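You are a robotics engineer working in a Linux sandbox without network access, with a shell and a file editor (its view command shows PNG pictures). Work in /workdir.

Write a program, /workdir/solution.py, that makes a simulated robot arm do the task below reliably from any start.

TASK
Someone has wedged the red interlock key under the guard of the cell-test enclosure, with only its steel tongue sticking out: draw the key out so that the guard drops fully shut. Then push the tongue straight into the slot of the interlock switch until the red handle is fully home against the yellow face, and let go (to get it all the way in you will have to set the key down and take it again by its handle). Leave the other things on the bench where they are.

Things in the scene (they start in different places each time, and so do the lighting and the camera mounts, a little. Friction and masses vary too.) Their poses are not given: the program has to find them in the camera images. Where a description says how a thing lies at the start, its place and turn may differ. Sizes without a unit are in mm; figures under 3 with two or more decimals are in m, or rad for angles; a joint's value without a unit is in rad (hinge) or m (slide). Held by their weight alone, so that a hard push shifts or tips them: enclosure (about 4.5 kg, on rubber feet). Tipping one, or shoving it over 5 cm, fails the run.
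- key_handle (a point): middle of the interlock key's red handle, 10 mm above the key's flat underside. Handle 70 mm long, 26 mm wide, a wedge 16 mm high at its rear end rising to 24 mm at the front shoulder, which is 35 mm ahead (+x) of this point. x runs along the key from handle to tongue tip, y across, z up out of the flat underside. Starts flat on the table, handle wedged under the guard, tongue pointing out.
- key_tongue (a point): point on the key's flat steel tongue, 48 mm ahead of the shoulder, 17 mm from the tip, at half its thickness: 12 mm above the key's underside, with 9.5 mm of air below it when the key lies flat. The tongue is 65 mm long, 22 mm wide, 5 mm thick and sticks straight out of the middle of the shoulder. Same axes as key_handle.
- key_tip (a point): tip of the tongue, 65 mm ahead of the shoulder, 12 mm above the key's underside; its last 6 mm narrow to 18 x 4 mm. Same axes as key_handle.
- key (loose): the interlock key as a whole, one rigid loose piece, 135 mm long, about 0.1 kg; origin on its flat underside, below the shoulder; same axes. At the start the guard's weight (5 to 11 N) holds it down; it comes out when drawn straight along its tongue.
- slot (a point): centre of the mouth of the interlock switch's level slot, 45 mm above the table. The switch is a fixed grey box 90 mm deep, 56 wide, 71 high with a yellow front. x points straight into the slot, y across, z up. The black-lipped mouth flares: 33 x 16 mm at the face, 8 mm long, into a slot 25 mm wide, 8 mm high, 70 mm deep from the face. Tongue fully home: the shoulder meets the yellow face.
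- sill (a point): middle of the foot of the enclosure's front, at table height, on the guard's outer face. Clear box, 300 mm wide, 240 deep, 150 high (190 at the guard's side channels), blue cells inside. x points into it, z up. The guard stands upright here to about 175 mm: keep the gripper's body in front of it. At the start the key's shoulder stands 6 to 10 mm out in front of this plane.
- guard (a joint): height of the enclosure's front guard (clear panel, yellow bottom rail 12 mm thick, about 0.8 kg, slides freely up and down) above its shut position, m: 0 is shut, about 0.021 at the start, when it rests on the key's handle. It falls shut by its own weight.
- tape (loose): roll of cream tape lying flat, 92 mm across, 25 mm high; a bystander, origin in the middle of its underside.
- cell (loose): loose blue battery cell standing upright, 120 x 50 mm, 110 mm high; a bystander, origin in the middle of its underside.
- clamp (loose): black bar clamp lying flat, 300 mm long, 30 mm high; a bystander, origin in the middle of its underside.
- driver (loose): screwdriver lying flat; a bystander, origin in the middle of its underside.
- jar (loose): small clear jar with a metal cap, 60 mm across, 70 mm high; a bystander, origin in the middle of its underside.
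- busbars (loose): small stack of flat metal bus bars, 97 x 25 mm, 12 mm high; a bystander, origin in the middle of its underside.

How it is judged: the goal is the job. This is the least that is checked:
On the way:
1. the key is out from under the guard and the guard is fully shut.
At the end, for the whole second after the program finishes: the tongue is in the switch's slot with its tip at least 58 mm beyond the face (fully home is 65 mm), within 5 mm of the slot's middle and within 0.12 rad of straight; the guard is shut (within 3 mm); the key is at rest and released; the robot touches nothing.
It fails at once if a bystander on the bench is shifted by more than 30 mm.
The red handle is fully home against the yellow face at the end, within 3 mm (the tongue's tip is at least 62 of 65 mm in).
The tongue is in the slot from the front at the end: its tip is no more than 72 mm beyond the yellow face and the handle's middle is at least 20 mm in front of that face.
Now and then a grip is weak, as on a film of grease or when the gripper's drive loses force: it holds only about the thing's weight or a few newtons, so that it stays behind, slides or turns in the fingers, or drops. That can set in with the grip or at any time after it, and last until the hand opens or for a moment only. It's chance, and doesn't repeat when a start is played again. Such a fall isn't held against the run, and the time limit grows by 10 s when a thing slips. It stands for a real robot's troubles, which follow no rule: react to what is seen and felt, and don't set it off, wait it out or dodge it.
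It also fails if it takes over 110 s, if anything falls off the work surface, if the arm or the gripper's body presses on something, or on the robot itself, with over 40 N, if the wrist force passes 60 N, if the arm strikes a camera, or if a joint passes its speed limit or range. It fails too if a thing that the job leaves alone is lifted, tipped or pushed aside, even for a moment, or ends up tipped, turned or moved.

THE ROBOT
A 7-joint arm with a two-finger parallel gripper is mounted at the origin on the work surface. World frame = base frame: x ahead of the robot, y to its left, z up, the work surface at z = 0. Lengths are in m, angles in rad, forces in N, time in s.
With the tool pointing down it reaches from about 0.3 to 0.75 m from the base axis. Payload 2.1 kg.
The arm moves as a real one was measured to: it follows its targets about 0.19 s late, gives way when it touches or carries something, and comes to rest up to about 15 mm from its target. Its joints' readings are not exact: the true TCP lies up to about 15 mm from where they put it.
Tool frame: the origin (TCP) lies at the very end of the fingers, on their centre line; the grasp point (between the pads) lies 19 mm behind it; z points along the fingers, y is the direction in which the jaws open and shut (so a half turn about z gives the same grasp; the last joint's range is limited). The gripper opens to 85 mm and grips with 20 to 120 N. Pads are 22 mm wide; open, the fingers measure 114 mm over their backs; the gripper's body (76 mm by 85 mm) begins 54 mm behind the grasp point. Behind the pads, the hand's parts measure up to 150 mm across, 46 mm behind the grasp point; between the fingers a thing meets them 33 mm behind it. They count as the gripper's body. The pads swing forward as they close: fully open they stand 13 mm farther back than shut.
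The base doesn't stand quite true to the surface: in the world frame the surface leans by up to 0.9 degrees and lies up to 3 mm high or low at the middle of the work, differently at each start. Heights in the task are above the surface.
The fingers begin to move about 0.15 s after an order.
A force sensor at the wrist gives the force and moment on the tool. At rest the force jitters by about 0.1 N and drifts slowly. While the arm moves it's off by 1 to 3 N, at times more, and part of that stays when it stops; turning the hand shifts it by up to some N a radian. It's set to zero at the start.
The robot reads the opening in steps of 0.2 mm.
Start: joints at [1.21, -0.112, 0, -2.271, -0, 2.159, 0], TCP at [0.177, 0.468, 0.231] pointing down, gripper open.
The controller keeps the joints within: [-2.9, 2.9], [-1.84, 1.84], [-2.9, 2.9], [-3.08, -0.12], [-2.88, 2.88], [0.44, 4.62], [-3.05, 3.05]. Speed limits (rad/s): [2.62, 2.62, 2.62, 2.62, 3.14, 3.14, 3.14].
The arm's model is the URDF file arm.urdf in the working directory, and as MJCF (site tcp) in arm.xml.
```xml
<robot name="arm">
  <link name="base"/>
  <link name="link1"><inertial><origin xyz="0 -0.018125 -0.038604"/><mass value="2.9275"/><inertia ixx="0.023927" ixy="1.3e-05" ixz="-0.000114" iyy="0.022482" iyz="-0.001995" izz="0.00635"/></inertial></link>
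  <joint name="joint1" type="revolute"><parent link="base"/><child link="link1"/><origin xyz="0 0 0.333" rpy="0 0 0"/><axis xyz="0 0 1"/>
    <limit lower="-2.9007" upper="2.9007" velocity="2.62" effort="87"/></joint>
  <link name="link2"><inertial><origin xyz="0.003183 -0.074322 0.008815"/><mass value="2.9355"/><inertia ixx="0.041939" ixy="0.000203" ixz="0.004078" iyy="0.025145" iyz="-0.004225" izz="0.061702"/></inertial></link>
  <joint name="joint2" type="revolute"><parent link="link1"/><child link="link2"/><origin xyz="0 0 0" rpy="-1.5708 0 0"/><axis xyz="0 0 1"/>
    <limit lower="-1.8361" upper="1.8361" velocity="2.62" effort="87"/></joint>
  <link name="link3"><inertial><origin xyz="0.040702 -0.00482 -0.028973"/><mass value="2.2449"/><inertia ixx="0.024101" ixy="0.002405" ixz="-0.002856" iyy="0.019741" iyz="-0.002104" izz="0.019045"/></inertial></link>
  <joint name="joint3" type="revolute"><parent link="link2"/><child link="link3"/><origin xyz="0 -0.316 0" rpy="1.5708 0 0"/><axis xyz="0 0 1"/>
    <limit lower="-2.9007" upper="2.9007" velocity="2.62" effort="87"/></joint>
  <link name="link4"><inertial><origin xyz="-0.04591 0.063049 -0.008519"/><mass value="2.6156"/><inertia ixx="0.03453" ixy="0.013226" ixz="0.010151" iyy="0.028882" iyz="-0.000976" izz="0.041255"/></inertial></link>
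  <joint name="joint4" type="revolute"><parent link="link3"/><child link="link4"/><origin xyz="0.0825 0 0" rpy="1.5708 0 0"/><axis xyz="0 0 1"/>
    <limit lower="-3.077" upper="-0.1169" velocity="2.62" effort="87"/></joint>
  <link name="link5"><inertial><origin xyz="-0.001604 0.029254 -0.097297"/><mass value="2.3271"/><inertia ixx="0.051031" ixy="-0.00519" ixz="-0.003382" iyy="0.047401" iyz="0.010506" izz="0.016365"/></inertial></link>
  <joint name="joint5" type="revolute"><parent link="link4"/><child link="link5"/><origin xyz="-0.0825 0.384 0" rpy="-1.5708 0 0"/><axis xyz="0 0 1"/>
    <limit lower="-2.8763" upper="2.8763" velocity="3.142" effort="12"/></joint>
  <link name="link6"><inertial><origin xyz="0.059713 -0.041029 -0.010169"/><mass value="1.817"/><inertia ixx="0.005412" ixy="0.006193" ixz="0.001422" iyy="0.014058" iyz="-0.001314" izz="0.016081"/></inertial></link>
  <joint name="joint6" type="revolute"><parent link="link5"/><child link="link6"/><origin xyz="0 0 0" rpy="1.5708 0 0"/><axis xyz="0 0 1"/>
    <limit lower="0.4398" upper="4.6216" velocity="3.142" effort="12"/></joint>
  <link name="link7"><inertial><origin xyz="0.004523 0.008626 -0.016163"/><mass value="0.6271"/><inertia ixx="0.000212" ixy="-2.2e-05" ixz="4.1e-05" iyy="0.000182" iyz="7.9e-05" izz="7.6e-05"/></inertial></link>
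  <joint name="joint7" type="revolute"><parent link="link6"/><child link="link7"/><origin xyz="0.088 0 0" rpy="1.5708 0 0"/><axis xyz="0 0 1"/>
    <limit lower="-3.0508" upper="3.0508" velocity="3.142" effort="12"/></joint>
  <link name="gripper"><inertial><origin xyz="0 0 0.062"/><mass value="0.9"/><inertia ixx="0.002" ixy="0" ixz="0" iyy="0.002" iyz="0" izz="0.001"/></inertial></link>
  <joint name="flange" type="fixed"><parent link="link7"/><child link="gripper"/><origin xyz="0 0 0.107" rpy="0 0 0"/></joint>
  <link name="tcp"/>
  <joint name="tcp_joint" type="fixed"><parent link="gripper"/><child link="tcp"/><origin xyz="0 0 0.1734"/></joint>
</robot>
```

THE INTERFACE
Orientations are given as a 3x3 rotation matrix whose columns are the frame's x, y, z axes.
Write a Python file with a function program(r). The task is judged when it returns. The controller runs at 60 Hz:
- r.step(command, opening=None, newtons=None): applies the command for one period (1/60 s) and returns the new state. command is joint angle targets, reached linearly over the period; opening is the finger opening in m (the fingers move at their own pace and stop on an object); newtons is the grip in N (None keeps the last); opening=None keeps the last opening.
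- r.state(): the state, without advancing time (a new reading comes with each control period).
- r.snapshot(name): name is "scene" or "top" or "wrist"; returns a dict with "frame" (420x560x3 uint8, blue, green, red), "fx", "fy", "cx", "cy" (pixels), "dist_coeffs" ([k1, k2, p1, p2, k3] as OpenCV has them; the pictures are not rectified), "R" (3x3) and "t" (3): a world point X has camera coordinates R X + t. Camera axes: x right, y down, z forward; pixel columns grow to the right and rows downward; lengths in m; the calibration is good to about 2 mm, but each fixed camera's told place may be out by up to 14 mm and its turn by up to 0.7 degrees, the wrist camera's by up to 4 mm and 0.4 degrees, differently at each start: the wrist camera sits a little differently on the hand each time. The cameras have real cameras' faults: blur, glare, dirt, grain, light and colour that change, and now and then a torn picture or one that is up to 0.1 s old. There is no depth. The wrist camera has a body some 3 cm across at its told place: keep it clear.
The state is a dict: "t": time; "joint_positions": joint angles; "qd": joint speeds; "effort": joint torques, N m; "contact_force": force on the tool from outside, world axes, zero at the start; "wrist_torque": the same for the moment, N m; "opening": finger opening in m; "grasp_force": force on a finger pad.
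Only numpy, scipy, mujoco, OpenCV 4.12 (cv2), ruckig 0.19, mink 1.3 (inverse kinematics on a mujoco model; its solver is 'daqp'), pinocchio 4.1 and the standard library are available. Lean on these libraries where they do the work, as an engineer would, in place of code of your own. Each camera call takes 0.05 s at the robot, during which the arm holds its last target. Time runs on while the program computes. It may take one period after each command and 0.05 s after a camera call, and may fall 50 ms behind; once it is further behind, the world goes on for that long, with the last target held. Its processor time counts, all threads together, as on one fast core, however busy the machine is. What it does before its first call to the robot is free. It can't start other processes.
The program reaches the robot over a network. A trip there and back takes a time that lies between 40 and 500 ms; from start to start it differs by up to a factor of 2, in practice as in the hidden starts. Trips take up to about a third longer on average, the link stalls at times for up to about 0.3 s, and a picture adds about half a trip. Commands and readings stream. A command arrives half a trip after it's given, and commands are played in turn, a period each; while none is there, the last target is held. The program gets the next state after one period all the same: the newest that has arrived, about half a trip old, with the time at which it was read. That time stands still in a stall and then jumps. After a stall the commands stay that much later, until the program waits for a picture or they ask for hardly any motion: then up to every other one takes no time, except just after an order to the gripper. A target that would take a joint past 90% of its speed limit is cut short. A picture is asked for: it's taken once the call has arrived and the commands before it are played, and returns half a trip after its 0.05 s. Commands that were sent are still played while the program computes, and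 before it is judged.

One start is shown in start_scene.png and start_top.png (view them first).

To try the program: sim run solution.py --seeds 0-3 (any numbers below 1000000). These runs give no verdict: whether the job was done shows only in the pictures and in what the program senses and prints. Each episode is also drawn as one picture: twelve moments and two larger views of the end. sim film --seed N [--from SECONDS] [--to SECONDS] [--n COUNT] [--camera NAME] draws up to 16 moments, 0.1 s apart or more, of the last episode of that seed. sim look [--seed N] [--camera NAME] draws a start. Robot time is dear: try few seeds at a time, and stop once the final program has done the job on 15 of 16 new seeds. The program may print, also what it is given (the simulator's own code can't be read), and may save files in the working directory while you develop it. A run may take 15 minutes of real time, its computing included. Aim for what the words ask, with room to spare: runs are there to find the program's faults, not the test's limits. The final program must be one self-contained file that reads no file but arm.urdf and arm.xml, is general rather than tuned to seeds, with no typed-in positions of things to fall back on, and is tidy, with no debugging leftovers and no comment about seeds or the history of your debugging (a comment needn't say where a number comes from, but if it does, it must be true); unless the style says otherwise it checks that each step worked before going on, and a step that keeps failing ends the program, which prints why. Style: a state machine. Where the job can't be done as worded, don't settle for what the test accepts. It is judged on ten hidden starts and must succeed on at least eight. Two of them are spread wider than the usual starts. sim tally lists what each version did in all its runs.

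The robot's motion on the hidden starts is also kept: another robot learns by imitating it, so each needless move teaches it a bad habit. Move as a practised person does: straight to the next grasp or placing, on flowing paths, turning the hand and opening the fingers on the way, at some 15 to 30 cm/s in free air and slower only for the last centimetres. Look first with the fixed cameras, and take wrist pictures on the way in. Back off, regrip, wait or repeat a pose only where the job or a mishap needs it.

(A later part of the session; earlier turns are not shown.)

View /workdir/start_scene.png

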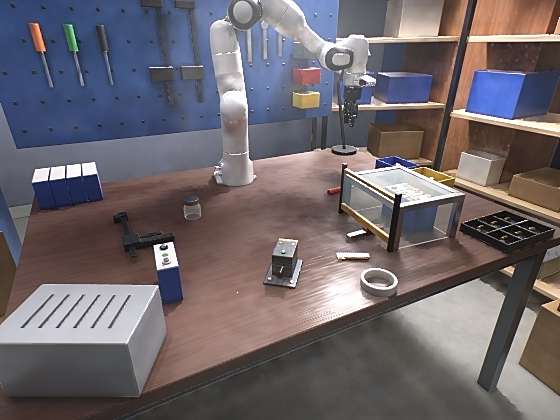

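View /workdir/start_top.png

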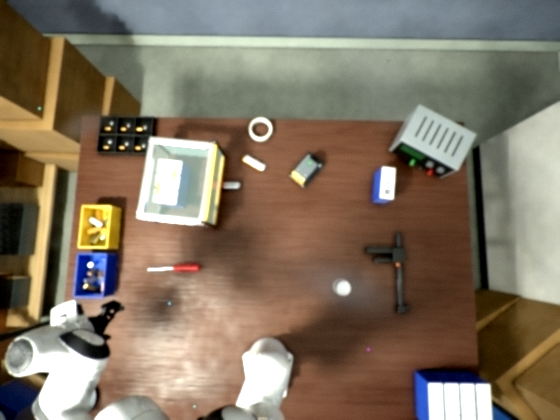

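```bash
cd /workdir && python - <<'EOF'
import sys;sys.path.insert(0,'dev')
from ed import edit
s=open('solution.py').read()
a=s.index('    def joints(self');b=s.index('    def end_of')
s=s[:a]+'''    def joints(self, posture, q, tilt, rounds=1, pull=0.03):
        """Joint angles, improved from q, that put the hand as in the posture and tilt the elbow.

        pull is the weight of staying near the posture's own joints.
        """
        turn = Rotation.from_euler("ZYX", posture[YAW:ROLL + 1]).as_matrix() @ self.DOWN
        self.hand.set_target(mink.SE3.from_rotation_and_translation(mink.SO3.from_matrix(turn), posture[:3]))
        self.stay.set_target(posture[JOINTS])
        self.stay.set_cost(pull)
        self.elbow.tilt = tilt
        self.configuration.update(q)
        for _ in range(rounds):
            step = mink.solve_ik(self.configuration, [self.hand, self.elbow, self.stay], 1.0, "daqp",
                                 damping=1e-4, limits=[])
            self.configuration.integrate_inplace(step / max(1, np.abs(step).max() / 0.4), 1.0)
            if np.abs(step).max() < 1e-3:
                break
        return self.configuration.q.copy()

    def solve(self, pose, tilt, loose=False):
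        """The posture for a pose and a tilt of the elbow, or None if the joints don't allow it."""
        bearing, out = np.arctan2(pose[Y], pose[X]), float(tilt > 0)
        wrist = bearing - self.unwound(pose[X], pose[Y], pose[YAW]) - np.pi
        guess = np.array([bearing - out, 0.3 + tilt / 2, out, -2.3, -1.5 * tilt, 2.5, wrist + tilt])
        q = self.joints(np.r_[pose[:5], 0, guess], guess, tilt, 20, pull=0.001 if out else 0.03)
        if loose:
            q[-1] = np.clip(q[-1], self.LOW[-1], self.HIGH[-1])
        found = self.posture(q)
        reached = np.linalg.norm(found[:3] - pose[:3]) < 0.002
        return found if reached and (self.LOW <= q).all() and (q <= self.HIGH).all() else None

'''+s[b:]
open('solution.py','w').write(s)
edit('''class ElbowTask(mink.Task):
    """Holds the tilt of the elbow's hinge, sin(q2) sin(q3), which is zero with the elbow straight up."""

    def __init__(self):
        super().__init__(cost=np.ones(1))''','''def elbow_tilt(q):
    """The sine of the slope of the elbow's hinge: zero with the elbow straight up."""
    return np.sin(q[1]) * np.sin(q[2])


class ElbowTask(mink.Task):
    """Holds the elbow's tilt."""

    def __init__(self):
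        super().__init__(cost=np.array([0.1]))''',
'np.array([np.sin(configuration.q[1:3]).prod() - self.tilt])','np.array([elbow_tilt(configuration.q) - self.tilt])',
'np.sin(start[JOINTS][1:3]).prod() - 0.06','elbow_tilt(start[JOINTS]) - 0.06',
'cost=(0.03, 0.03, 0.1, 0.03, 0.03, 0.03, 0.03))','cost=0)',
'joints(goal, self.q + self.speed * PERIOD)','joints(goal, self.q + self.speed * PERIOD, elbow_tilt(goal[JOINTS]))')
EOF
cat > dev/kin.py <<'EOF'
"""Kinematic stress test of the real states' moves (no dynamics, no vision)."""
import sys;sys.path.insert(0,'.')
from solution import *
class R:
    def __init__(s):s.q=np.array([1.21,-.112,0,-2.271,0,2.159,0]);s.cmd=0;s.c=s.q
    def state(s):return dict(t=0,joint_positions=s.q,contact_force=np.zeros(3),opening=.022,grasp_force=60)
    def step(s,c,o,n):
        s.cmd=max(s.cmd,np.abs(c-s.c).max()*60);s.c=c;s.q=s.a.q;return s.state()
class C:
    def __init__(s,g):s.g=g
    def gap(s,p):return np.full(p.shape[:-1],s.g)
def trial(i):
    g=np.random.default_rng(i);r=R();k=Kinematics();a=r.a=Arm(r,k);j=Job(a)
    x,y=g.uniform(.39,.72),g.uniform(-.35,-.05);S=j.switch=np.array([x,y,0,np.arctan2(y,x)+g.uniform(-.8,.33),0])
    key=np.array([g.uniform(.42,.72),g.uniform(.05,.3),0,g.uniform(-1.9,-1.3),0]);j.key=key;j.sill=moved(key,-.008,turn=np.pi);j.clutter=C(g.choice([0,1]))
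    w=dict(dq=0,v=0,e=0);worst={};ot=a.tick;name=['']
    def tick(goal,force=(0,0,0)):
        ot(goal,force)
        for n,v in dict(dq=np.abs(a.q-goal[JOINTS]).max(),v=np.abs(a.speed).max(),e=1e3*np.linalg.norm(k.posture(a.q)[:3]-goal[:3]),cmd=r.cmd,q7=-a.q[6],q4=-a.q[3]).items():
            if v>worst.get(n,(-9,))[0]:worst[n]=(round(float(v),2),name[0])
    a.tick=tick;a.close_on=lambda w:True;j.check_guard=lambda:True;j.lost_hold=lambda w:False;msg=''
    try:
        if i%5==0:
            name[0]='fs';spot=moved(S,.045);spot[3]=np.arctan2(spot[1],spot[0])-1.2;a.move(*j.way_to(moved(spot,-.02,up=.2)))
        name[0]='look';a.move(*j.way_to(moved(key,.09,up=.1,pitch=.08)))
        name[0]='tongue';j.take_tongue();name[0]='draw';j.draw_key();P=j.key
        name[0]='look2';a.move(*j.way_to(moved(P,.03,up=.07)))
        if i%3==0:
            name[0]='lost';a.move(*j.way_to(moved(P,up=.14)));a.move(*j.way_to(moved(j.trail[0],up=.14)));a.move(*j.way_to(moved(key,.09,up=.1,pitch=.08)));a.move(*j.way_to(moved(P,.03,up=.07)))
        name[0]='handle';j.key=moved(P,turn=g.uniform(-.1,.05));j.take_handle()
        name[0]='ready';a.move(Leg(j.hand_for(moved(S,-.075,up=.033)),.15));t0=elbow_tilt(a.q)
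        name[0]='push';a.move(Leg(j.hand_for(moved(S,.004,up=.033)),.05));t1=elbow_tilt(a.q)
        if abs(t1-t0)>.05:msg='tilt change in push'
        name[0]='release';j.release()
    except Failure as e:msg=name[0]+' '+str(e)
    if msg or worst['v'][0]>1.6 or worst['e'][0]>.5 or worst['cmd'][0]>2.1 or worst['dq'][0]>.45 or worst['q7'][0]>3.03 or worst['q4'][0]>3.03:print(i,S.round(2)[[0,1,3]],'d %.2f'%(S[3]-np.arctan2(y,x)),key.round(2)[[0,1,3]],worst,msg,flush=True)
    return [worst[n][0] for n in ('dq','v','e','cmd')]
if __name__=='__main__':
    from multiprocessing import Pool
    print(np.percentile(Pool(4).map(trial,range(300),1),[50,90,99,100],axis=0))
EOF
time OMP_NUM_THREADS=1 python dev/kin.py
```

```text
take [-0.  0.  0. -0.] -0.0 0.022
take [-0. -0.  0.  0.] -0.0 0.022
0 [ 0.6  -0.27 -1.18] d -0.75 [ 0.42  0.25 -1.35] {'dq': (0.66, 'fs'), 'v': (0.98, 'fs'), 'e': (0.03, 'fs'), 'cmd': (1.54, 'release'), 'q7': (2.4, 'draw'), 'q4': (2.61, 'fs')} 
take [-0.  0.  0. -0.] -0.0 0.022
take [ 0. -0.  0.  0.] 0.0 0.022
take [-0.  0.  0. -0.] -0.0 0.022
take [-0. -0.  0.  0.] 0.0 0.022
5 [ 0.66 -0.11 -0.38] d -0.22 [ 0.51  0.06 -1.67] {'dq': (0.51, 'fs'), 'v': (1.15, 'look'), 'e': (0.03, 'fs'), 'cmd': (1.52, 'release'), 'q7': (2.93, 'draw'), 'q4': (2.44, 'fs')} 
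take [-0.  0.  0. -0.] -0.0 0.022
take [ 0. -0.  0.  0.] 0.0 0.022
10 [ 0.71 -0.29 -0.25] d 0.14 [ 0.46  0.18 -1.82] {} fs the hand can't reach the pose [ 0.749 -0.279  0.235 -1.58   0.   ]
take [-0.  0.  0. -0.] -0.0 0.022
take [ 0. -0.  0. -0.] -0.0 0.022
take [-0.  0.  0. -0.] -0.0 0.022
take [0. 0. 0. 0.] 0.0 0.022
15 [ 0.62 -0.11 -0.58] d -0.41 [ 0.43  0.19 -1.81] {'dq': (0.47, 'fs'), 'v': (0.97, 'lost'), 'e': (0.02, 'fs'), 'cmd': (1.51, 'release'), 'q7': (2.74, 'draw'), 'q4': (2.71, 'draw')} 
take [ 0.     -0.0001  0.     -0.    ] -0.0 0.022
take [ 0.  0.  0. -0.] 0.0 0.022
take [-0.  0.  0. -0.] -0.0 0.022
take [ 0. -0.  0. -0.] -0.0 0.022
take [ 0. -0.  0. -0.] 0.0 0.022
take [ 0.  0.  0. -0.] 0.0 0.022
take [-0.  0.  0. -0.] -0.0 0.022
take [ 0.  0.  0. -0.] 0.0 0.022
take [-0.  0.  0. -0.] -0.0 0.022
take [-0. -0.  0.  0.] -0.0 0.022
take [-0. -0.  0. -0.] -0.0 0.022
take [ 0.  0.  0. -0.] 0.0 0.022
20 [ 0.48 -0.21 -1.08] d -0.66 [ 0.58  0.15 -1.86] {'dq': (0.52, 'fs'), 'v': (0.91, 'fs'), 'e': (0.03, 'fs'), 'cmd': (1.46, 'release'), 'q7': (2.5, 'look2'), 'q4': (2.71, 'fs')} 
take [-0. -0.  0. -0.] -0.0 0.022
take [ 0. -0. -0.  0.] 0.0 0.022
take [ 0. -0.  0. -0.] -0.0 0.022
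take [0. 0. 0. 0.] 0.0 0.022
take [-0.  0.  0. -0.] -0.0 0.022
take [-0. -0.  0.  0.] -0.0 0.022
take [-0.  0.  0. -0.] -0.0 0.022
take [0. 0. 0. 0.] 0.0 0.022
take [-0.  0.  0. -0.] -0.0 0.022
take [ 0.  0.  0. -0.] 0.0 0.022
take [-0. -0.  0. -0.] -0.0 0.022
take [ 0.  0.  0. -0.] 0.0 0.022
take [-0.  0.  0. -0.] -0.0 0.022
take [ 0.  0.  0. -0.] 0.0 0.022
25 [ 0.44 -0.35 -1.22] d -0.56 [ 0.53  0.05 -1.78] {'dq': (0.72, 'fs'), 'v': (0.91, 'fs'), 'e': (0.04, 'fs'), 'cmd': (1.48, 'release'), 'q7': (2.6, 'look2'), 'q4': (2.82, 'fs')} 
take [-0. -0.  0. -0.] -0.0 0.022
take [ 0.  0.  0. -0.] 0.0 0.022
30 [ 0.47 -0.22 -1.14] d -0.70 [ 0.6   0.25 -1.38] {'dq': (0.54, 'fs'), 'v': (0.92, 'fs'), 'e': (0.03, 'fs'), 'cmd': (1.45, 'release'), 'q7': (2.47, 'look2'), 'q4': (2.74, 'fs')} 
take [-0. -0.  0. -0.] -0.0 0.022
take [ 0.0036 -0.0014  0.0008 -0.0168] -0.001 0.022
34 [ 0.39 -0.09 -0.75] d -0.53 [ 0.62  0.17 -1.43] {'dq': (1.58, 'handle'), 'v': (1.8, 'handle'), 'e': (47.72, 'push'), 'cmd': (100.69, 'ready'), 'q7': (2.71, 'push'), 'q4': (3.01, 'handle')} tilt change in push
take [-0. -0.  0. -0.] -0.0 0.022
take [-0. -0.  0. -0.] -0.0 0.022
take [ 0. -0.  0. -0.] -0.0 0.022
take [-0. -0.  0. -0.] -0.0 0.022
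take [-0.  0.  0. -0.] -0.0 0.022
take [ 0.  0.  0. -0.] 0.0 0.022
take [-0.  0.  0. -0.] -0.0 0.022
take [-0. -0.  0.  0.] 0.0 0.022
take [ 0. -0.  0. -0.] -0.0 0.022
take [0. 0. 0. 0.] 0.0 0.022
take [-0.  0.  0. -0.] -0.0 0.022
take [ 0.  0.  0. -0.] 0.0 0.022
take [-0. -0.  0. -0.] -0.0 0.022
take [ 0.  0.  0. -0.] 0.0 0.022
take [ 0. -0.  0. -0.] 0.0 0.022
take [ 0. -0. -0.  0.] 0.0 0.022
35 [ 0.5  -0.21 -0.14] d 0.26 [ 0.7   0.07 -1.9 ] {'dq': (0.5, 'fs'), 'v': (1.2, 'draw'), 'e': (0.03, 'fs'), 'cmd': (1.45, 'release'), 'q7': (2.82, 'release'), 'q4': (2.65, 'fs')} 
take [-0. -0.  0. -0.] -0.0 0.022
take [0. 0. 0. 0.] 0.0 0.022
take [-0.  0.  0. -0.] -0.0 0.022
take [-0. -0.  0.  0.] -0.0 0.022
take [-0. -0.  0. -0.] -0.0 0.022
take [-0. -0.  0. -0.] -0.0 0.022
take [-0. -0.  0. -0.] -0.0 0.022
take [ 0. -0. -0.  0.] 0.0 0.022
take [-0.  0.  0. -0.] -0.0 0.022
take [ 0. -0.  0. -0.] -0.0 0.022
40 [ 0.63 -0.14  0.04] d 0.26 [ 0.44  0.22 -1.35] {'dq': (0.5, 'fs'), 'v': (0.96, 'draw'), 'e': (0.03, 'fs'), 'cmd': (1.44, 'release'), 'q7': (2.91, 'release'), 'q4': (2.48, 'tongue')} 
take [-0.     -0.0001  0.     -0.    ] -0.0 0.022
take [ 0.  0.  0. -0.] 0.0 0.022
44 [ 0.43 -0.27 -0.91] d -0.34 [ 0.71  0.09 -1.39] {'dq': (0.51, 'look'), 'v': (1.11, 'look'), 'e': (0.03, 'look'), 'cmd': (1.44, 'release'), 'q7': (2.82, 'draw'), 'q4': (2.76, 'handle')} 
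take [-0.  0.  0. -0.] -0.0 0.022
take [-0. -0.  0.  0.] 0.0 0.022
take [-0. -0.  0. -0.] -0.0 0.022
take [-0. -0.  0.  0.] -0.0 0.022
take [-0.  0.  0. -0.] -0.0 0.022
take [ 0. -0.  0.  0.] 0.0 0.022
take [ 0. -0.  0. -0.] -0.0 0.022
take [-0. -0.  0.  0.] 0.0 0.022
take [ 0. -0.  0. -0.] 0.0 0.022
take [-0. -0.  0. -0.] -0.0 0.022
take [-0. -0.  0. -0.] -0.0 0.022
take [ 0. -0.  0.  0.] 0.0 0.022
45 [ 0.58 -0.19 -0.26] d 0.06 [ 0.66  0.18 -1.43] {'dq': (0.52, 'fs'), 'v': (1.21, 'lost'), 'e': (0.03, 'fs'), 'cmd': (1.44, 'release'), 'q7': (2.82, 'lost'), 'q4': (2.57, 'fs')} 
take [ 0. -0.  0. -0.] -0.0 0.022
take [ 0. -0.  0.  0.] 0.0 0.022
take [-0. -0.  0. -0.] -0.0 0.022
take [ 0. -0.  0. -0.] -0.0 0.022
take [-0.  0.  0. -0.] -0.0 0.022
take [0. 0. 0. 0.] 0.0 0.022
take [-0.     -0.0001  0.     -0.    ] -0.0 0.022
take [-0. -0.  0.  0.] 0.0 0.022
50 [ 0.65 -0.1  -0.33] d -0.18 [ 0.71  0.11 -1.51] {'dq': (0.5, 'fs'), 'v': (1.14, 'draw'), 'e': (0.03, 'fs'), 'cmd': (1.45, 'release'), 'q7': (2.6, 'look2'), 'q4': (2.46, 'fs')} 
take [-0. -0.  0. -0.] -0.0 0.022
take [ 0.  0.  0. -0.] 0.0 0.022
take [-0.     -0.0001  0.     -0.    ] -0.0 0.022
take [ 0.0032 -0.0015  0.0006 -0.0132] -0.002 0.022
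53 [ 0.39 -0.13 -0.75] d -0.43 [ 0.7   0.08 -1.5 ] {'dq': (1.63, 'handle'), 'v': (1.8, 'handle'), 'e': (52.26, 'push'), 'cmd': (99.89, 'release'), 'q7': (2.79, 'push'), 'q4': (3.02, 'handle')} tilt change in push
take [-0.  0.  0. -0.] -0.0 0.022
take [ 0.  0.  0. -0.] 0.0 0.022
take [ 0. -0.  0. -0.] 0.0 0.022
take [-0. -0.  0. -0.] -0.0 0.022
take [ 0. -0.  0. -0.] -0.0 0.022
take [-0. -0.  0. -0.] -0.0 0.022
take [ 0. -0.  0. -0.] -0.0 0.022
take [ 0.  0.  0. -0.] 0.0 0.022
take [-0.  0.  0. -0.] -0.0 0.022
take [0. 0. 0. 0.] 0.0 0.022
take [-0.  0.  0. -0.] -0.0 0.022
take [-0. -0.  0.  0.] 0.0 0.022
55 [ 0.66 -0.09 -0.69] d -0.55 [ 0.49  0.17 -1.45] {'dq': (0.51, 'fs'), 'v': (1.04, 'look'), 'e': (0.03, 'fs'), 'cmd': (1.54, 'release'), 'q7': (2.6, 'draw'), 'q4': (2.44, 'fs')} 
take [-0.  0.  0. -0.] -0.0 0.022
take [-0. -0.  0. -0.] -0.0 0.022
take [ 0. -0.  0. -0.] -0.0 0.022
take [ 0. -0.  0. -0.] -0.0 0.022
take [ 0.     -0.0001  0.     -0.    ] 0.0 0.022
take [0. 0. 0. 0.] 0.0 0.022
60 [ 0.5  -0.34 -1.34] d -0.74 [ 0.72  0.27 -1.57] {'dq': (0.7, 'fs'), 'v': (0.88, 'fs'), 'e': (0.04, 'fs'), 'cmd': (1.51, 'release'), 'q7': (2.42, 'look2'), 'q4': (2.77, 'fs')} 
take [-0.  0.  0. -0.] -0.0 0.022
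take [-0. -0.  0.  0.] 0.0 0.022
take [-0. -0.  0. -0.] -0.0 0.022
take [ 0. -0.  0.  0.] 0.0 0.022
take [-0. -0.  0. -0.] -0.0 0.022
take [ 0.  0.  0. -0.] 0.0 0.022
65 [ 0.41 -0.19 -0.82] d -0.38 [ 0.49  0.29 -1.54] {'dq': (0.52, 'fs'), 'v': (0.97, 'fs'), 'e': (0.03, 'fs'), 'cmd': (1.4, 'release'), 'q7': (2.79, 'look2'), 'q4': (2.94, 'handle')} 
take [-0. -0.  0. -0.] -0.0 0.022
take [-0. -0.  0. -0.] -0.0 0.022
take [ 0.     -0.0001  0.     -0.    ] 0.0 0.022
take [ 0.  0.  0. -0.] 0.0 0.022
take [ 0. -0.  0. -0.] -0.0 0.022
take [ 0. -0.  0.  0.] 0.0 0.022
75 [ 0.46 -0.3  -0.63] d -0.05 [ 0.63  0.28 -1.45] {'dq': (0.62, 'fs'), 'v': (1.22, 'lost'), 'e': (0.04, 'fs'), 'cmd': (1.44, 'release'), 'q7': (2.66, 'lost'), 'q4': (2.76, 'fs')} 
take [-0. -0.  0. -0.] -0.0 0.022
take [ 0.  0.  0. -0.] 0.0 0.022
take [-0.  0.  0. -0.] -0.0 0.022
take [ 0.  0.  0. -0.] 0.0 0.022
take [-0. -0.  0. -0.] -0.0 0.022
take [ 0. -0. -0.  0.] 0.0 0.022
take [-0. -0.  0. -0.] -0.0 0.022
take [-0. -0.  0. -0.] -0.0 0.022
take [ 0. -0.  0. -0.] -0.0 0.022
take [ 0. -0.  0.  0.] 0.0 0.022
take [-0.  0.  0. -0.] -0.0 0.022
take [-0. -0.  0. -0.] -0.0 0.022
take [ 0. -0.  0. -0.] -0.0 0.022
take [-0. -0.  0.  0.] 0.0 0.022
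take [ 0. -0.  0. -0.] -0.0 0.022
take [-0. -0.  0. -0.] -0.0 0.022
80 [ 0.63 -0.34 -1.26] d -0.76 [ 0.6   0.2  -1.77] {'dq': (0.83, 'fs'), 'v': (1.24, 'fs'), 'e': (0.04, 'fs'), 'cmd': (1.57, 'release'), 'q7': (2.39, 'draw'), 'q4': (2.64, 'fs')} 
take [-0.  0.  0. -0.] -0.0 0.022
take [ 0.  0.  0. -0.] 0.0 0.022
take [-0. -0.  0. -0.] -0.0 0.022
take [ 0.  0.  0. -0.] 0.0 0.022
take [-0.  0.  0. -0.] -0.0 0.022
take [0. 0. 0. 0.] 0.0 0.022
take [ 0. -0.  0. -0.] -0.0 0.022
take [ 0. -0. -0.  0.] 0.0 0.022
take [ 0. -0.  0. -0.] -0.0 0.022
take [-0. -0.  0. -0.] -0.0 0.022
take [ 0. -0.  0. -0.] -0.0 0.022
take [ 0.  0.  0. -0.] 0.0 0.022
take [-0.     -0.0001  0.     -0.    ] -0.0 0.022
take [-0. -0.  0. -0.] -0.0 0.022
82 [ 0.72 -0.09 -0.68] d -0.55 [ 0.71  0.15 -1.34] {'dq': (0.49, 'look'), 'v': (1.15, 'look'), 'e': (0.03, 'look'), 'cmd': (1.56, 'release'), 'q7': (2.59, 'look2'), 'q4': (2.34, 'look')} 
take [ 0. -0.  0. -0.] -0.0 0.022
take [ 0.  0.  0. -0.] 0.0 0.022
85 [ 0.4  -0.21 -0.75] d -0.28 [ 0.56  0.27 -1.42] {'dq': (0.54, 'fs'), 'v': (0.97, 'fs'), 'e': (0.03, 'fs'), 'cmd': (1.4, 'release'), 'q7': (2.88, 'look2'), 'q4': (2.94, 'handle')} 
take [ 0. -0.  0. -0.] -0.0 0.022
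take [ 0. -0.  0. -0.] -0.0 0.022
take [-0. -0.  0. -0.] -0.0 0.022
take [-0. -0.  0.  0.] 0.0 0.022
take [-0.  0.  0. -0.] -0.0 0.022
take [ 0. -0.  0.  0.] 0.0 0.022
take [-0. -0.  0. -0.] -0.0 0.022
take [-0. -0.  0. -0.] -0.0 0.022
take [-0.     -0.0001  0.     -0.    ] -0.0 0.022
take [0. 0. 0. 0.] 0.0 0.022
97 [ 0.61 -0.22 -0.56] d -0.21 [ 0.71  0.09 -1.45] {'dq': (0.5, 'look'), 'v': (1.08, 'look'), 'e': (0.03, 'look'), 'cmd': (1.52, 'release'), 'q7': (2.93, 'look2'), 'q4': (2.38, 'look')} 
take [ 0. -0.  0. -0.] -0.0 0.022
take [ 0. -0.  0. -0.] -0.0 0.022
take [-0.  0.  0. -0.] -0.0 0.022
take [-0. -0.  0.  0.] 0.0 0.022
take [-0. -0.  0. -0.] -0.0 0.022
take [ 0. -0.  0.  0.] 0.0 0.022
take [-0.  0.  0. -0.] -0.0 0.022
take [-0. -0.  0.  0.] -0.0 0.022
100 [ 0.67 -0.17 -0.73] d -0.47 [ 0.43  0.29 -1.54] {'dq': (0.61, 'fs'), 'v': (1.07, 'fs'), 'e': (0.03, 'fs'), 'cmd': (1.54, 'release'), 'q7': (2.67, 'look2'), 'q4': (2.53, 'draw')} 
take [-0. -0.  0. -0.] -0.0 0.022
take [ 0. -0.  0. -0.] -0.0 0.022
take [-0. -0.  0. -0.] -0.0 0.022
take [ 0.  0.  0. -0.] 0.0 0.022
take [-0. -0.  0. -0.] -0.0 0.022
take [ 0.  0.  0. -0.] 0.0 0.022
take [ 0.     -0.0001  0.     -0.    ] 0.0 0.022
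take [ 0.  0.  0. -0.] 0.0 0.022
take [ 0. -0.  0. -0.] 0.0 0.022
take [ 0.  0.  0. -0.] 0.0 0.022
take [ 0. -0.  0. -0.] -0.0 0.022
take [-0. -0.  0. -0.] -0.0 0.022
take [-0. -0.  0. -0.] -0.0 0.022
take [-0. -0.  0. -0.] -0.0 0.022
110 [ 0.7  -0.2  -0.27] d 0.01 [ 0.57  0.11 -1.37] {'dq': (0.73, 'fs'), 'v': (1.34, 'fs'), 'e': (0.04, 'fs'), 'cmd': (1.52, 'fs'), 'q7': (2.86, 'release'), 'q4': (2.46, 'fs')} 
take [-0. -0.  0. -0.] -0.0 0.022
take [-0. -0.  0. -0.] -0.0 0.022
take [-0.  0.  0. -0.] -0.0 0.022
take [-0. -0.  0.  0.] -0.0 0.022
take [-0.  0.  0. -0.] -0.0 0.022
take [-0. -0.  0.  0.] -0.0 0.022
take [-0.  0.  0. -0.] -0.0 0.022
take [ 0.  0. -0.  0.] 0.0 0.022
112 [ 0.43 -0.1  -0.12] d 0.10 [ 0.43  0.07 -1.6 ] {'dq': (0.31, 'look'), 'v': (1.8, 'draw'), 'e': (0.81, 'draw'), 'cmd': (2.03, 'release'), 'q7': (2.8, 'release'), 'q4': (2.93, 'handle')} 
take [ 0. -0.  0. -0.] -0.0 0.022
take [ 0. -0.  0.  0.] 0.0 0.022
115 [ 0.62 -0.17 -0.45] d -0.19 [ 0.67  0.05 -1.83] {'dq': (0.54, 'fs'), 'v': (0.99, 'draw'), 'e': (0.03, 'fs'), 'cmd': (1.45, 'release'), 'q7': (2.58, 'look2'), 'q4': (2.52, 'fs')} 
take [-0. -0.  0. -0.] -0.0 0.022
take [0. 0. 0. 0.] 0.0 0.022
take [-0.  0.  0. -0.] -0.0 0.022
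take [ 0. -0.  0.  0.] 0.0 0.022
take [-0. -0.  0. -0.] -0.0 0.022
take [ 0.  0.  0. -0.] 0.0 0.022
take [ 0.     -0.0001  0.     -0.    ] -0.0 0.022
take [ 0. -0. -0.  0.] 0.0 0.022
take [ 0. -0.  0. -0.] -0.0 0.022
take [-0. -0.  0. -0.] -0.0 0.022
120 [ 0.67 -0.33 -0.98] d -0.52 [ 0.62  0.19 -1.56] {'dq': (0.94, 'fs'), 'v': (1.51, 'fs'), 'e': (0.05, 'fs'), 'cmd': (1.81, 'look'), 'q7': (2.63, 'draw'), 'q4': (2.59, 'fs')} 
take [-0.  0.  0. -0.] -0.0 0.022
take [-0. -0.  0.  0.] -0.0 0.022
125 [ 0.67 -0.2  -0.65] d -0.36 [ 0.47  0.08 -1.43] {'dq': (0.67, 'fs'), 'v': (1.24, 'look'), 'e': (0.03, 'fs'), 'cmd': (1.55, 'release'), 'q7': (2.79, 'draw'), 'q4': (2.5, 'fs')} 
take [ 0. -0.  0. -0.] -0.0 0.022
take [-0. -0.  0.  0.] -0.0 0.022
take [-0.  0.  0. -0.] -0.0 0.022
take [-0. -0.  0. -0.] -0.0 0.022
take [-0.  0.  0. -0.] -0.0 0.022
take [-0. -0.  0.  0.] -0.0 0.022
take [ 0. -0.  0. -0.] -0.0 0.022
take [ 0.  0.  0. -0.] 0.0 0.022
take [-0. -0.  0. -0.] -0.0 0.022
take [0. 0. 0. 0.] 0.0 0.022
130 [ 0.54 -0.33 -1.  ] d -0.45 [ 0.54  0.24 -1.63] {'dq': (0.7, 'fs'), 'v': (0.93, 'fs'), 'e': (0.04, 'fs'), 'cmd': (1.51, 'release'), 'q7': (2.7, 'draw'), 'q4': (2.7, 'fs')} 
take [ 0.     -0.0001  0.     -0.    ] -0.0 0.022
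take [ 0. -0.  0.  0.] 0.0 0.022
take [ 0. -0.  0. -0.] 0.0 0.022
take [ 0. -0.  0. -0.] -0.0 0.022
135 [ 0.57 -0.27 -0.22] d 0.22 [ 0.72  0.11 -1.79] {'dq': (0.61, 'fs'), 'v': (1.19, 'lost'), 'e': (0.03, 'fs'), 'cmd': (1.43, 'release'), 'q7': (2.86, 'lost'), 'q4': (2.61, 'fs')} 
take [-0.  0.  0. -0.] -0.0 0.022
take [ 0. -0.  0.  0.] 0.0 0.022
140 [ 0.61 -0.16 -0.26] d -0.00 [ 0.49  0.2  -1.56] {'dq': (0.52, 'fs'), 'v': (0.87, 'fs'), 'e': (0.03, 'fs'), 'cmd': (1.44, 'release'), 'q7': (2.76, 'look2'), 'q4': (2.51, 'fs')} 
take [-0.  0.  0. -0.] -0.0 0.022
take [-0. -0.  0.  0.] -0.0 0.022
take [-0.  0.  0. -0.] -0.0 0.022
take [-0. -0.  0. -0.] -0.0 0.022
take [ 0. -0.  0. -0.] 0.0 0.022
take [ 0.  0. -0. -0.] 0.0 0.022
take [-0.  0.  0. -0.] -0.0 0.022
take [0. 0. 0. 0.] 0.0 0.022
take [ 0. -0.  0. -0.] -0.0 0.022
take [-0. -0.  0. -0.] -0.0 0.022
take [ 0. -0.  0. -0.] -0.0 0.022
take [-0. -0.  0.  0.] -0.0 0.022
take [-0.  0.  0. -0.] -0.0 0.022
take [-0. -0.  0.  0.] 0.0 0.022
take [-0.  0.  0. -0.] -0.0 0.022
take [ 0. -0.  0. -0.] -0.0 0.022
145 [ 0.59 -0.27 -0.25] d 0.18 [ 0.48  0.27 -1.49] {'dq': (0.63, 'fs'), 'v': (0.96, 'fs'), 'e': (0.03, 'fs'), 'cmd': (1.43, 'release'), 'q7': (2.82, 'release'), 'q4': (2.58, 'fs')} 
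take [-0. -0.  0. -0.] -0.0 0.022
take [ 0. -0.  0.  0.] 0.0 0.022
take [-0. -0.  0. -0.] -0.0 0.022
take [ 0.  0.  0. -0.] 0.0 0.022
take [-0.  0.  0. -0.] -0.0 0.022
take [ 0.  0.  0. -0.] 0.0 0.022
take [ 0. -0.  0. -0.] -0.0 0.022
< truncated lines 282-345 >
... 'release'), 'q7': (2.44, 'look2'), 'q4': (2.67, 'draw')} 
take [-0.  0.  0. -0.] -0.0 0.022
take [-0. -0.  0. -0.] -0.0 0.022
take [ 0. -0.  0. -0.] -0.0 0.022
take [ 0.  0.  0. -0.] 0.0 0.022
take [-0. -0.  0. -0.] -0.0 0.022
take [-0. -0.  0. -0.] -0.0 0.022
take [-0. -0.  0. -0.] -0.0 0.022
take [-0. -0.  0.  0.] 0.0 0.022
take [ 0. -0.  0. -0.] -0.0 0.022
take [-0. -0.  0.  0.] -0.0 0.022
take [ 0. -0.  0. -0.] -0.0 0.022
take [ 0. -0.  0.  0.] 0.0 0.022
take [-0.  0.  0. -0.] -0.0 0.022
take [ 0.  0. -0.  0.] 0.0 0.022
take [ 0. -0.  0. -0.] 0.0 0.022
take [ 0. -0.  0. -0.] -0.0 0.022
take [-0.  0.  0. -0.] -0.0 0.022
take [ 0. -0.  0.  0.] 0.0 0.022
180 [ 0.58 -0.15 -0.43] d -0.17 [ 0.48  0.09 -1.58] {'dq': (0.48, 'fs'), 'v': (1.1, 'lost'), 'e': (0.03, 'fs'), 'cmd': (1.44, 'release'), 'q7': (2.56, 'draw'), 'q4': (2.53, 'fs')} 
take [-0. -0.  0. -0.] -0.0 0.022
take [-0. -0.  0.  0.] -0.0 0.022
take [ 0.     -0.0001  0.     -0.    ] 0.0 0.022
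take [0. 0. 0. 0.] 0.0 0.022
take [ 0.     -0.0001  0.     -0.    ] -0.0 0.022
take [ 0.  0. -0.  0.] 0.0 0.022
take [-0. -0.  0. -0.] -0.0 0.022
take [-0. -0.  0.  0.] -0.0 0.022
take [-0. -0.  0. -0.] -0.0 0.022
take [ 0.  0. -0.  0.] 0.0 0.022
take [-0. -0.  0. -0.] -0.0 0.022
take [ 0.  0.  0. -0.] 0.0 0.022
take [-0. -0.  0. -0.] -0.0 0.022
take [-0. -0.  0. -0.] -0.0 0.022
take [-0. -0.  0. -0.] -0.0 0.022
take [ 0.  0. -0.  0.] 0.0 0.022
take [-0. -0.  0. -0.] -0.0 0.022
take [-0. -0.  0.  0.] -0.0 0.022
take [ 0. -0.  0. -0.] -0.0 0.022
take [ 0.  0.  0. -0.] 0.0 0.022
take [-0. -0.  0. -0.] -0.0 0.022
take [ 0.  0.  0. -0.] 0.0 0.022
take [ 0. -0.  0. -0.] -0.0 0.022
take [ 0. -0.  0.  0.] 0.0 0.022
take [ 0. -0.  0. -0.] -0.0 0.022
take [-0. -0.  0.  0.] 0.0 0.022
take [-0.  0.  0. -0.] -0.0 0.022
take [ 0.  0.  0. -0.] 0.0 0.022
185 [ 0.46 -0.19 -0.78] d -0.39 [ 0.54  0.13 -1.79] {'dq': (0.49, 'fs'), 'v': (0.96, 'draw'), 'e': (0.03, 'fs'), 'cmd': (1.43, 'release'), 'q7': (2.77, 'draw'), 'q4': (2.78, 'handle')} 
take [-0.     -0.0001  0.     -0.    ] -0.0 0.022
take [ 0. -0.  0. -0.] -0.0 0.022
take [-0. -0.  0. -0.] -0.0 0.022
take [ 0. -0.  0. -0.] -0.0 0.022
take [-0.  0.  0. -0.] -0.0 0.022
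take [ 0. -0.  0. -0.] -0.0 0.022
take [-0.  0.  0. -0.] -0.0 0.022
take [-0. -0.  0. -0.] -0.0 0.022
take [-0. -0.  0. -0.] -0.0 0.022
take [ 0.  0.  0. -0.] 0.0 0.022
take [-0. -0.  0. -0.] -0.0 0.022
take [ 0. -0.  0. -0.] -0.0 0.022
190 [ 0.57 -0.33 -0.2 ] d 0.32 [ 0.62  0.2  -1.37] {'dq': (0.69, 'fs'), 'v': (0.98, 'fs'), 'e': (0.04, 'fs'), 'cmd': (1.4, 'release'), 'q7': (2.86, 'release'), 'q4': (2.65, 'fs')} 
take [-0.  0.  0. -0.] -0.0 0.022
take [ 0. -0. -0.  0.] 0.0 0.022
195 [ 0.4  -0.32 -0.59] d 0.09 [ 0.51  0.2  -1.8 ] {'dq': (0.69, 'fs'), 'v': (1.19, 'lost'), 'e': (0.04, 'fs'), 'cmd': (1.47, 'release'), 'q7': (2.82, 'lost'), 'q4': (2.83, 'fs')} 
take [ 0. -0.  0. -0.] -0.0 0.022
take [0. 0. 0. 0.] 0.0 0.022
take [-0.  0.  0. -0.] -0.0 0.022
take [ 0. -0.  0.  0.] 0.0 0.022
take [-0. -0.  0. -0.] -0.0 0.022
take [-0. -0.  0. -0.] -0.0 0.022
take [-0.  0.  0. -0.] -0.0 0.022
take [-0. -0.  0.  0.] 0.0 0.022
200 [ 0.6  -0.15 -1.01] d -0.77 [ 0.47  0.19 -1.57] {'dq': (0.51, 'fs'), 'v': (0.87, 'fs'), 'e': (0.03, 'fs'), 'cmd': (1.52, 'release'), 'q7': (2.39, 'look2'), 'q4': (2.53, 'fs')} 
take [ 0. -0.  0. -0.] -0.0 0.022
take [ 0. -0. -0.  0.] 0.0 0.022
take [ 0. -0.  0. -0.] -0.0 0.022
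take [ 0. -0. -0.  0.] 0.0 0.022
take [-0.  0.  0. -0.] -0.0 0.022
take [-0. -0.  0.  0.] 0.0 0.022
take [ 0. -0.  0. -0.] 0.0 0.022
take [-0. -0.  0. -0.] -0.0 0.022
take [-0.  0.  0. -0.] -0.0 0.022
take [-0. -0.  0.  0.] 0.0 0.022
take [-0.  0.  0. -0.] -0.0 0.022
take [-0. -0.  0.  0.] -0.0 0.022
take [-0.  0.  0. -0.] -0.0 0.022
take [-0. -0.  0. -0.] -0.0 0.022
205 [ 0.69 -0.28 -0.26] d 0.13 [ 0.48  0.15 -1.82] {'dq': (0.94, 'fs'), 'v': (1.59, 'fs'), 'e': (0.05, 'fs'), 'cmd': (2.1, 'fs'), 'q7': (2.91, 'push'), 'q4': (2.59, 'draw')} 
take [-0.  0.  0. -0.] -0.0 0.022
take [0. 0. 0. 0.] 0.0 0.022
take [ 0. -0.  0. -0.] -0.0 0.022
take [-0. -0.  0. -0.] -0.0 0.022
take [ 0. -0.  0. -0.] -0.0 0.022
take [0. 0. 0. 0.] 0.0 0.022
215 [ 0.69 -0.34 -0.13] d 0.32 [ 0.68  0.18 -1.85] {} fs the hand can't reach the pose [ 0.737 -0.322  0.2   -1.635  0.   ]
take [-0. -0.  0. -0.] -0.0 0.022
take [0. 0. 0. 0.] 0.0 0.022
210 [ 0.63 -0.14 -0.56] d -0.33 [ 0.61  0.05 -1.56] {'dq': (0.52, 'fs'), 'v': (1.0, 'lost'), 'e': (0.03, 'fs'), 'cmd': (1.52, 'release'), 'q7': (2.82, 'draw'), 'q4': (2.49, 'fs')} 
take [-0. -0.  0. -0.] -0.0 0.022
take [-0. -0.  0.  0.] -0.0 0.022
take [-0.     -0.0001  0.     -0.    ] -0.0 0.022
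take [-0. -0.  0. -0.] -0.0 0.022
220 [ 0.68 -0.3  -0.2 ] d 0.21 [ 0.7   0.13 -1.44] {'dq': (0.88, 'fs'), 'v': (1.49, 'fs'), 'e': (0.04, 'fs'), 'cmd': (1.71, 'fs'), 'q7': (2.9, 'push'), 'q4': (2.54, 'fs')} 
take [-0. -0.  0. -0.] -0.0 0.022
take [-0. -0.  0. -0.] -0.0 0.022
take [-0.  0.  0. -0.] -0.0 0.022
take [ 0.  0.  0. -0.] 0.0 0.022
take [-0. -0.  0. -0.] -0.0 0.022
take [ 0. -0.  0.  0.] 0.0 0.022
take [-0. -0.  0. -0.] -0.0 0.022
take [-0. -0.  0. -0.] -0.0 0.022
take [-0. -0.  0. -0.] -0.0 0.022
take [-0. -0.  0.  0.] -0.0 0.022
take [-0. -0.  0. -0.] -0.0 0.022
take [-0. -0.  0.  0.] -0.0 0.022
take [ 0. -0.  0. -0.] -0.0 0.022
take [ 0. -0.  0.  0.] 0.0 0.022
take [ 0. -0.  0. -0.] -0.0 0.022
take [ 0. -0. -0.  0.] 0.0 0.022
take [-0. -0.  0. -0.] -0.0 0.022
take [ 0.  0.  0. -0.] 0.0 0.022
take [-0.     -0.0001  0.     -0.    ] -0.0 0.022
take [ 0.  0.  0. -0.] 0.0 0.022
take [-0.     -0.0001  0.     -0.    ] -0.0 0.022
take [-0. -0.  0.  0.] -0.0 0.022
219 [ 0.62 -0.26 -0.28] d 0.12 [ 0.72  0.11 -1.41] {'dq': (0.51, 'look'), 'v': (1.16, 'lost'), 'e': (0.03, 'look'), 'cmd': (1.45, 'release'), 'q7': (2.92, 'draw'), 'q4': (2.37, 'look')} 
take [-0. -0.  0. -0.] -0.0 0.022
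take [-0. -0.  0.  0.] -0.0 0.022
take [-0. -0.  0. -0.] -0.0 0.022
take [ 0. -0.  0. -0.] -0.0 0.022
take [-0.  0.  0. -0.] -0.0 0.022
take [ 0. -0.  0. -0.] -0.0 0.022
225 [ 0.59 -0.22 -0.03] d 0.33 [ 0.49  0.21 -1.36] {'dq': (0.55, 'fs'), 'v': (1.12, 'draw'), 'e': (0.03, 'fs'), 'cmd': (1.4, 'release'), 'q7': (2.85, 'lost'), 'q4': (2.55, 'fs')} 
take [-0.  0.  0. -0.] -0.0 0.022
take [-0. -0.  0. -0.] -0.0 0.022
take [-0. -0.  0. -0.] -0.0 0.022
take [ 0.  0.  0. -0.] 0.0 0.022
take [-0.     -0.0001  0.     -0.    ] -0.0 0.022
take [ 0. -0. -0.  0.] 0.0 0.022
230 [ 0.39 -0.2  -0.23] d 0.23 [ 0.72  0.15 -1.35] {'dq': (0.49, 'fs'), 'v': (1.12, 'look'), 'e': (0.03, 'fs'), 'cmd': (1.65, 'release'), 'q7': (2.96, 'release'), 'q4': (2.92, 'handle')} 
take [-0. -0.  0. -0.] -0.0 0.022
take [ 0.  0.  0. -0.] 0.0 0.022
take [-0.  0.  0. -0.] -0.0 0.022
take [-0. -0.  0.  0.] 0.0 0.022
235 [ 0.55 -0.33 -1.26] d -0.72 [ 0.45  0.27 -1.69] {'dq': (0.71, 'fs'), 'v': (0.95, 'fs'), 'e': (0.04, 'fs'), 'cmd': (1.53, 'release'), 'q7': (2.43, 'draw'), 'q4': (2.7, 'fs')} 
take [-0.  0.  0. -0.] -0.0 0.022
take [ 0. -0.  0.  0.] 0.0 0.022
take [-0.  0.  0. -0.] -0.0 0.022
take [0. 0. 0. 0.] 0.0 0.022
take [-0.  0.  0. -0.] -0.0 0.022
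take [ 0. -0.  0.  0.] 0.0 0.022
take [ 0. -0.  0. -0.] -0.0 0.022
take [ 0. -0.  0. -0.] -0.0 0.022
take [-0. -0.  0. -0.] -0.0 0.022
take [-0. -0.  0.  0.] -0.0 0.022
240 [ 0.61 -0.35 -1.05] d -0.53 [ 0.55  0.18 -1.86] {'dq': (0.8, 'fs'), 'v': (1.16, 'fs'), 'e': (0.04, 'fs'), 'cmd': (1.55, 'release'), 'q7': (2.62, 'draw'), 'q4': (2.65, 'fs')} 
take [-0.  0.  0. -0.] -0.0 0.022
take [ 0.  0.  0. -0.] 0.0 0.022
245 [ 0.52 -0.21 -1.05] d -0.67 [ 0.45  0.17 -1.6 ] {'dq': (0.53, 'fs'), 'v': (0.89, 'fs'), 'e': (0.03, 'fs'), 'cmd': (1.48, 'release'), 'q7': (2.49, 'look2'), 'q4': (2.64, 'fs')} 
take [ 0. -0.  0. -0.] -0.0 0.022
take [ 0. -0. -0.  0.] 0.0 0.022
take [-0.  0.  0. -0.] -0.0 0.022
take [ 0.  0. -0. -0.] 0.0 0.022
take [ 0. -0.  0. -0.] -0.0 0.022
take [ 0. -0. -0.  0.] 0.0 0.022
take [-0.  0.  0. -0.] -0.0 0.022
take [ 0.  0.  0. -0.] 0.0 0.022
250 [ 0.46 -0.15 -1.04] d -0.71 [ 0.49  0.06 -1.4 ] {'dq': (0.46, 'fs'), 'v': (0.95, 'fs'), 'e': (0.03, 'fs'), 'cmd': (1.43, 'release'), 'q7': (2.46, 'look2'), 'q4': (2.75, 'handle')} 
take [-0.  0.  0. -0.] -0.0 0.022
take [-0. -0.  0.  0.] -0.0 0.022
take [ 0. -0.  0. -0.] -0.0 0.022
take [ 0. -0.  0. -0.] -0.0 0.022
take [ 0. -0.  0. -0.] -0.0 0.022
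take [ 0. -0.  0.  0.] 0.0 0.022
take [ 0. -0.  0. -0.] -0.0 0.022
take [-0. -0.  0.  0.] 0.0 0.022
take [-0. -0.  0. -0.] -0.0 0.022
take [ 0.  0.  0. -0.] 0.0 0.022
take [ 0. -0.  0. -0.] -0.0 0.022
take [-0. -0.  0.  0.] -0.0 0.022
255 [ 0.66 -0.21 -0.23] d 0.08 [ 0.59  0.2  -1.5 ] {'dq': (0.64, 'fs'), 'v': (1.11, 'lost'), 'e': (0.03, 'fs'), 'cmd': (1.45, 'release'), 'q7': (2.9, 'push'), 'q4': (2.49, 'fs')} 
take [-0.  0.  0. -0.] -0.0 0.022
take [-0. -0.  0. -0.] -0.0 0.022
260 [ 0.7  -0.14 -0.21] d -0.01 [ 0.45  0.18 -1.86] {'dq': (0.64, 'fs'), 'v': (1.32, 'look'), 'e': (0.03, 'fs'), 'cmd': (1.47, 'release'), 'q7': (2.83, 'release'), 'q4': (2.7, 'draw')} 
take [ 0. -0.  0. -0.] -0.0 0.022
take [-0. -0.  0. -0.] -0.0 0.022
take [-0. -0.  0. -0.] -0.0 0.022
take [ 0. -0.  0. -0.] -0.0 0.022
take [-0.  0.  0. -0.] -0.0 0.022
take [ 0. -0. -0.  0.] 0.0 0.022
take [-0. -0.  0. -0.] -0.0 0.022
take [0. 0. 0. 0.] 0.0 0.022
take [ 0. -0.  0. -0.] -0.0 0.022
take [-0. -0.  0. -0.] -0.0 0.022
take [ 0. -0.  0. -0.] 0.0 0.022
take [ 0. -0. -0.  0.] 0.0 0.022
take [ 0. -0.  0. -0.] 0.0 0.022
take [ 0. -0.  0. -0.] -0.0 0.022
take [-0.  0.  0. -0.] -0.0 0.022
take [-0. -0.  0.  0.] -0.0 0.022
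take [-0. -0.  0. -0.] -0.0 0.022
take [ 0.  0.  0. -0.] 0.0 0.022
take [ 0. -0.  0. -0.] 0.0 0.022
take [0. 0. 0. 0.] 0.0 0.022
take [-0. -0.  0. -0.] -0.0 0.022
take [ 0. -0. -0.  0.] 0.0 0.022
take [ 0. -0.  0. -0.] -0.0 0.022
take [ 0.  0.  0. -0.] 0.0 0.022
take [ 0. -0.  0. -0.] 0.0 0.022
take [0. 0. 0. 0.] 0.0 0.022
take [-0. -0.  0. -0.] -0.0 0.022
take [ 0. -0.  0.  0.] 0.0 0.022
take [-0. -0.  0. -0.] -0.0 0.022
take [ 0. -0.  0. -0.] -0.0 0.022
take [-0. -0.  0. -0.] -0.0 0.022
take [ 0. -0.  0.  0.] 0.0 0.022
take [ 0. -0.  0. -0.] -0.0 0.022
take [0. 0. 0. 0.] 0.0 0.022
take [ 0. -0.  0. -0.] 0.0 0.022
take [ 0. -0.  0.  0.] 0.0 0.022
265 [ 0.49 -0.32 -0.47] d 0.11 [ 0.64  0.25 -1.79] {'dq': (0.65, 'fs'), 'v': (0.92, 'release'), 'e': (0.04, 'fs'), 'cmd': (1.45, 'release'), 'q7': (2.84, 'release'), 'q4': (2.72, 'fs')} 
take [-0.  0.  0. -0.] -0.0 0.022
take [ 0. -0.  0. -0.] -0.0 0.022
take [-0.  0.  0. -0.] -0.0 0.022
take [ 0. -0.  0.  0.] 0.0 0.022
take [-0.  0.  0. -0.] -0.0 0.022
take [ 0. -0. -0.  0.] 0.0 0.022
take [ 0. -0.  0. -0.] 0.0 0.022
take [-0.  0.  0.  0.] -0.0 0.022
take [-0.  0.  0. -0.] -0.0 0.022
take [ 0. -0. -0.  0.] 0.0 0.022
take [-0. -0.  0. -0.] -0.0 0.022
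take [ 0.  0.  0. -0.] 0.0 0.022
269 [ 0.49 -0.22 -0.94] d -0.53 [ 0.68  0.08 -1.38] {'dq': (0.48, 'look'), 'v': (0.99, 'look'), 'e': (0.02, 'look'), 'cmd': (1.46, 'release'), 'q7': (2.63, 'look2'), 'q4': (2.63, 'handle')} 
take [-0.  0.  0. -0.] -0.0 0.022
take [ 0.  0.  0. -0.] 0.0 0.022
take [-0.  0.  0. -0.] -0.0 0.022
take [-0. -0.  0. -0.] -0.0 0.022
275 [ 0.7  -0.11 -0.92] d -0.77 [ 0.43  0.27 -1.42] {'dq': (0.58, 'fs'), 'v': (1.1, 'fs'), 'e': (0.03, 'fs'), 'cmd': (1.56, 'release'), 'q7': (2.38, 'look2'), 'q4': (2.49, 'draw')} 
take [-0.  0.  0. -0.] -0.0 0.022
take [ 0.  0.  0. -0.] 0.0 0.022
take [ 0. -0.  0. -0.] -0.0 0.022
take [-0. -0.  0. -0.] -0.0 0.022
take [-0. -0.  0. -0.] -0.0 0.022
take [ 0. -0.  0.  0.] 0.0 0.022
take [ 0. -0.  0. -0.] -0.0 0.022
take [-0. -0.  0. -0.] -0.0 0.022
take [ 0. -0.  0. -0.] 0.0 0.022
take [-0. -0.  0. -0.] -0.0 0.022
280 [ 0.72 -0.13 -0.11] d 0.07 [ 0.65  0.26 -1.64] {'dq': (0.67, 'fs'), 'v': (1.31, 'fs'), 'e': (0.03, 'fs'), 'cmd': (1.51, 'release'), 'q7': (2.94, 'push'), 'q4': (2.42, 'fs')} 
take [-0.  0.  0. -0.] -0.0 0.022
take [ 0. -0. -0. -0.] 0.0 0.022
285 [ 0.4  -0.28 -0.32] d 0.29 [ 0.43  0.13 -1.35] {'dq': (0.6, 'fs'), 'v': (1.55, 'draw'), 'e': (0.05, 'draw'), 'cmd': (1.56, 'release'), 'q7': (2.91, 'lost'), 'q4': (2.77, 'fs')} 
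take [ 0.     -0.0001  0.     -0.    ] 0.0 0.022
take [ 0.  0. -0.  0.] 0.0 0.022
take [-0. -0.  0. -0.] -0.0 0.022
take [-0. -0.  0.  0.] -0.0 0.022
take [-0. -0.  0. -0.] -0.0 0.022
take [-0. -0.  0.  0.] 0.0 0.022
take [-0. -0.  0. -0.] -0.0 0.022
take [-0. -0.  0.  0.] -0.0 0.022
take [-0.  0.  0. -0.] -0.0 0.022
take [ 0.  0.  0. -0.] 0.0 0.022
290 [ 0.52 -0.29 -0.92] d -0.41 [ 0.46  0.19 -1.58] {'dq': (0.63, 'fs'), 'v': (0.87, 'fs'), 'e': (0.03, 'fs'), 'cmd': (1.49, 'release'), 'q7': (2.74, 'look2'), 'q4': (2.68, 'fs')} 
take [-0.  0.  0. -0.] -0.0 0.022
take [ 0. -0. -0.  0.] 0.0 0.022
take [ 0. -0.  0. -0.] -0.0 0.022
take [ 0. -0. -0.  0.] 0.0 0.022
295 [ 0.44 -0.33 -0.36] d 0.29 [ 0.69  0.1  -1.71] {'dq': (0.65, 'fs'), 'v': (0.9, 'fs'), 'e': (0.04, 'fs'), 'cmd': (1.45, 'release'), 'q7': (2.86, 'release'), 'q4': (2.78, 'fs')} 
take [-0. -0.  0. -0.] -0.0 0.022
take [ 0.  0.  0. -0.] 0.0 0.022
take [ 0.     -0.0001  0.     -0.    ] 0.0 0.022
take [ 0. -0.  0.  0.] 0.0 0.022
take [-0.  0.  0. -0.] -0.0 0.022
take [ 0. -0. -0.  0.] 0.0 0.022
take [-0.  0.  0. -0.] -0.0 0.022
take [ 0. -0.  0.  0.] 0.0 0.022
take [-0.  0.  0. -0.] -0.0 0.022
take [-0. -0.  0.  0.] 0.0 0.022
take [ 0. -0.  0. -0.] -0.0 0.022
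take [-0. -0.  0. -0.] -0.0 0.022
take [-0.  0.  0. -0.] -0.0 0.022
take [0. 0. 0. 0.] 0.0 0.022
take [-0. -0.  0. -0.] -0.0 0.022
take [ 0.  0.  0. -0.] 0.0 0.022
take [ 0.     -0.0001  0.     -0.    ] -0.0 0.022
take [-0. -0.  0.  0.] -0.0 0.022
take [ 0. -0.  0. -0.] -0.0 0.022
take [ 0. -0.  0. -0.] -0.0 0.022
take [ 0. -0.  0. -0.] -0.0 0.022
take [-0. -0.  0.  0.] 0.0 0.022
take [-0.  0.  0. -0.] -0.0 0.022
take [ 0.  0.  0. -0.] 0.0 0.022
take [-0.  0.  0. -0.] -0.0 0.022
take [ 0. -0.  0.  0.] 0.0 0.022
take [ 0.     -0.0001  0.     -0.    ] -0.0 0.022
take [ 0.  0.  0. -0.] 0.0 0.022
take [ 0. -0.  0. -0.] -0.0 0.022
take [-0. -0.  0.  0.] -0.0 0.022
take [-0.  0.  0. -0.] -0.0 0.022
take [ 0.  0.  0. -0.] 0.0 0.022
take [-0.  0.  0. -0.] -0.0 0.022
take [-0. -0.  0.  0.] 0.0 0.022
take [-0. -0.  0. -0.] -0.0 0.022
take [ 0.  0.  0. -0.] 0.0 0.022
take [-0.  0.  0. -0.] -0.0 0.022
take [-0. -0.  0. -0.] -0.0 0.022
take [-0. -0.  0. -0.] -0.0 0.022
take [0. 0. 0. 0.] 0.0 0.022
take [-0.  0.  0. -0.] -0.0 0.022
take [0. 0. 0. 0.] 0.0 0.022
multiprocessing.pool.RemoteTraceback: 
"""
Traceback (most recent call last):
  File "/workdir/dev/kin.py", line 37, in trial
    return [worst[n][0] for n in ('dq','v','e','cmd')]
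            ~~~~~^^^
KeyError: 'dq'
"""

The above exception was the direct cause of the following exception:

Traceback (most recent call last):
  File "/workdir/dev/kin.py", line 40, in <module>
    print(np.percentile(Pool(4).map(trial,range(300),1),[50,90,99,100],axis=0))
                        ~~~~~~~~~~~^^^^^^^^^^^^^^^^^^^^
KeyError: 'dq'

real	2m7.992s
user	8m13.575s
sys	0m0.698s
```

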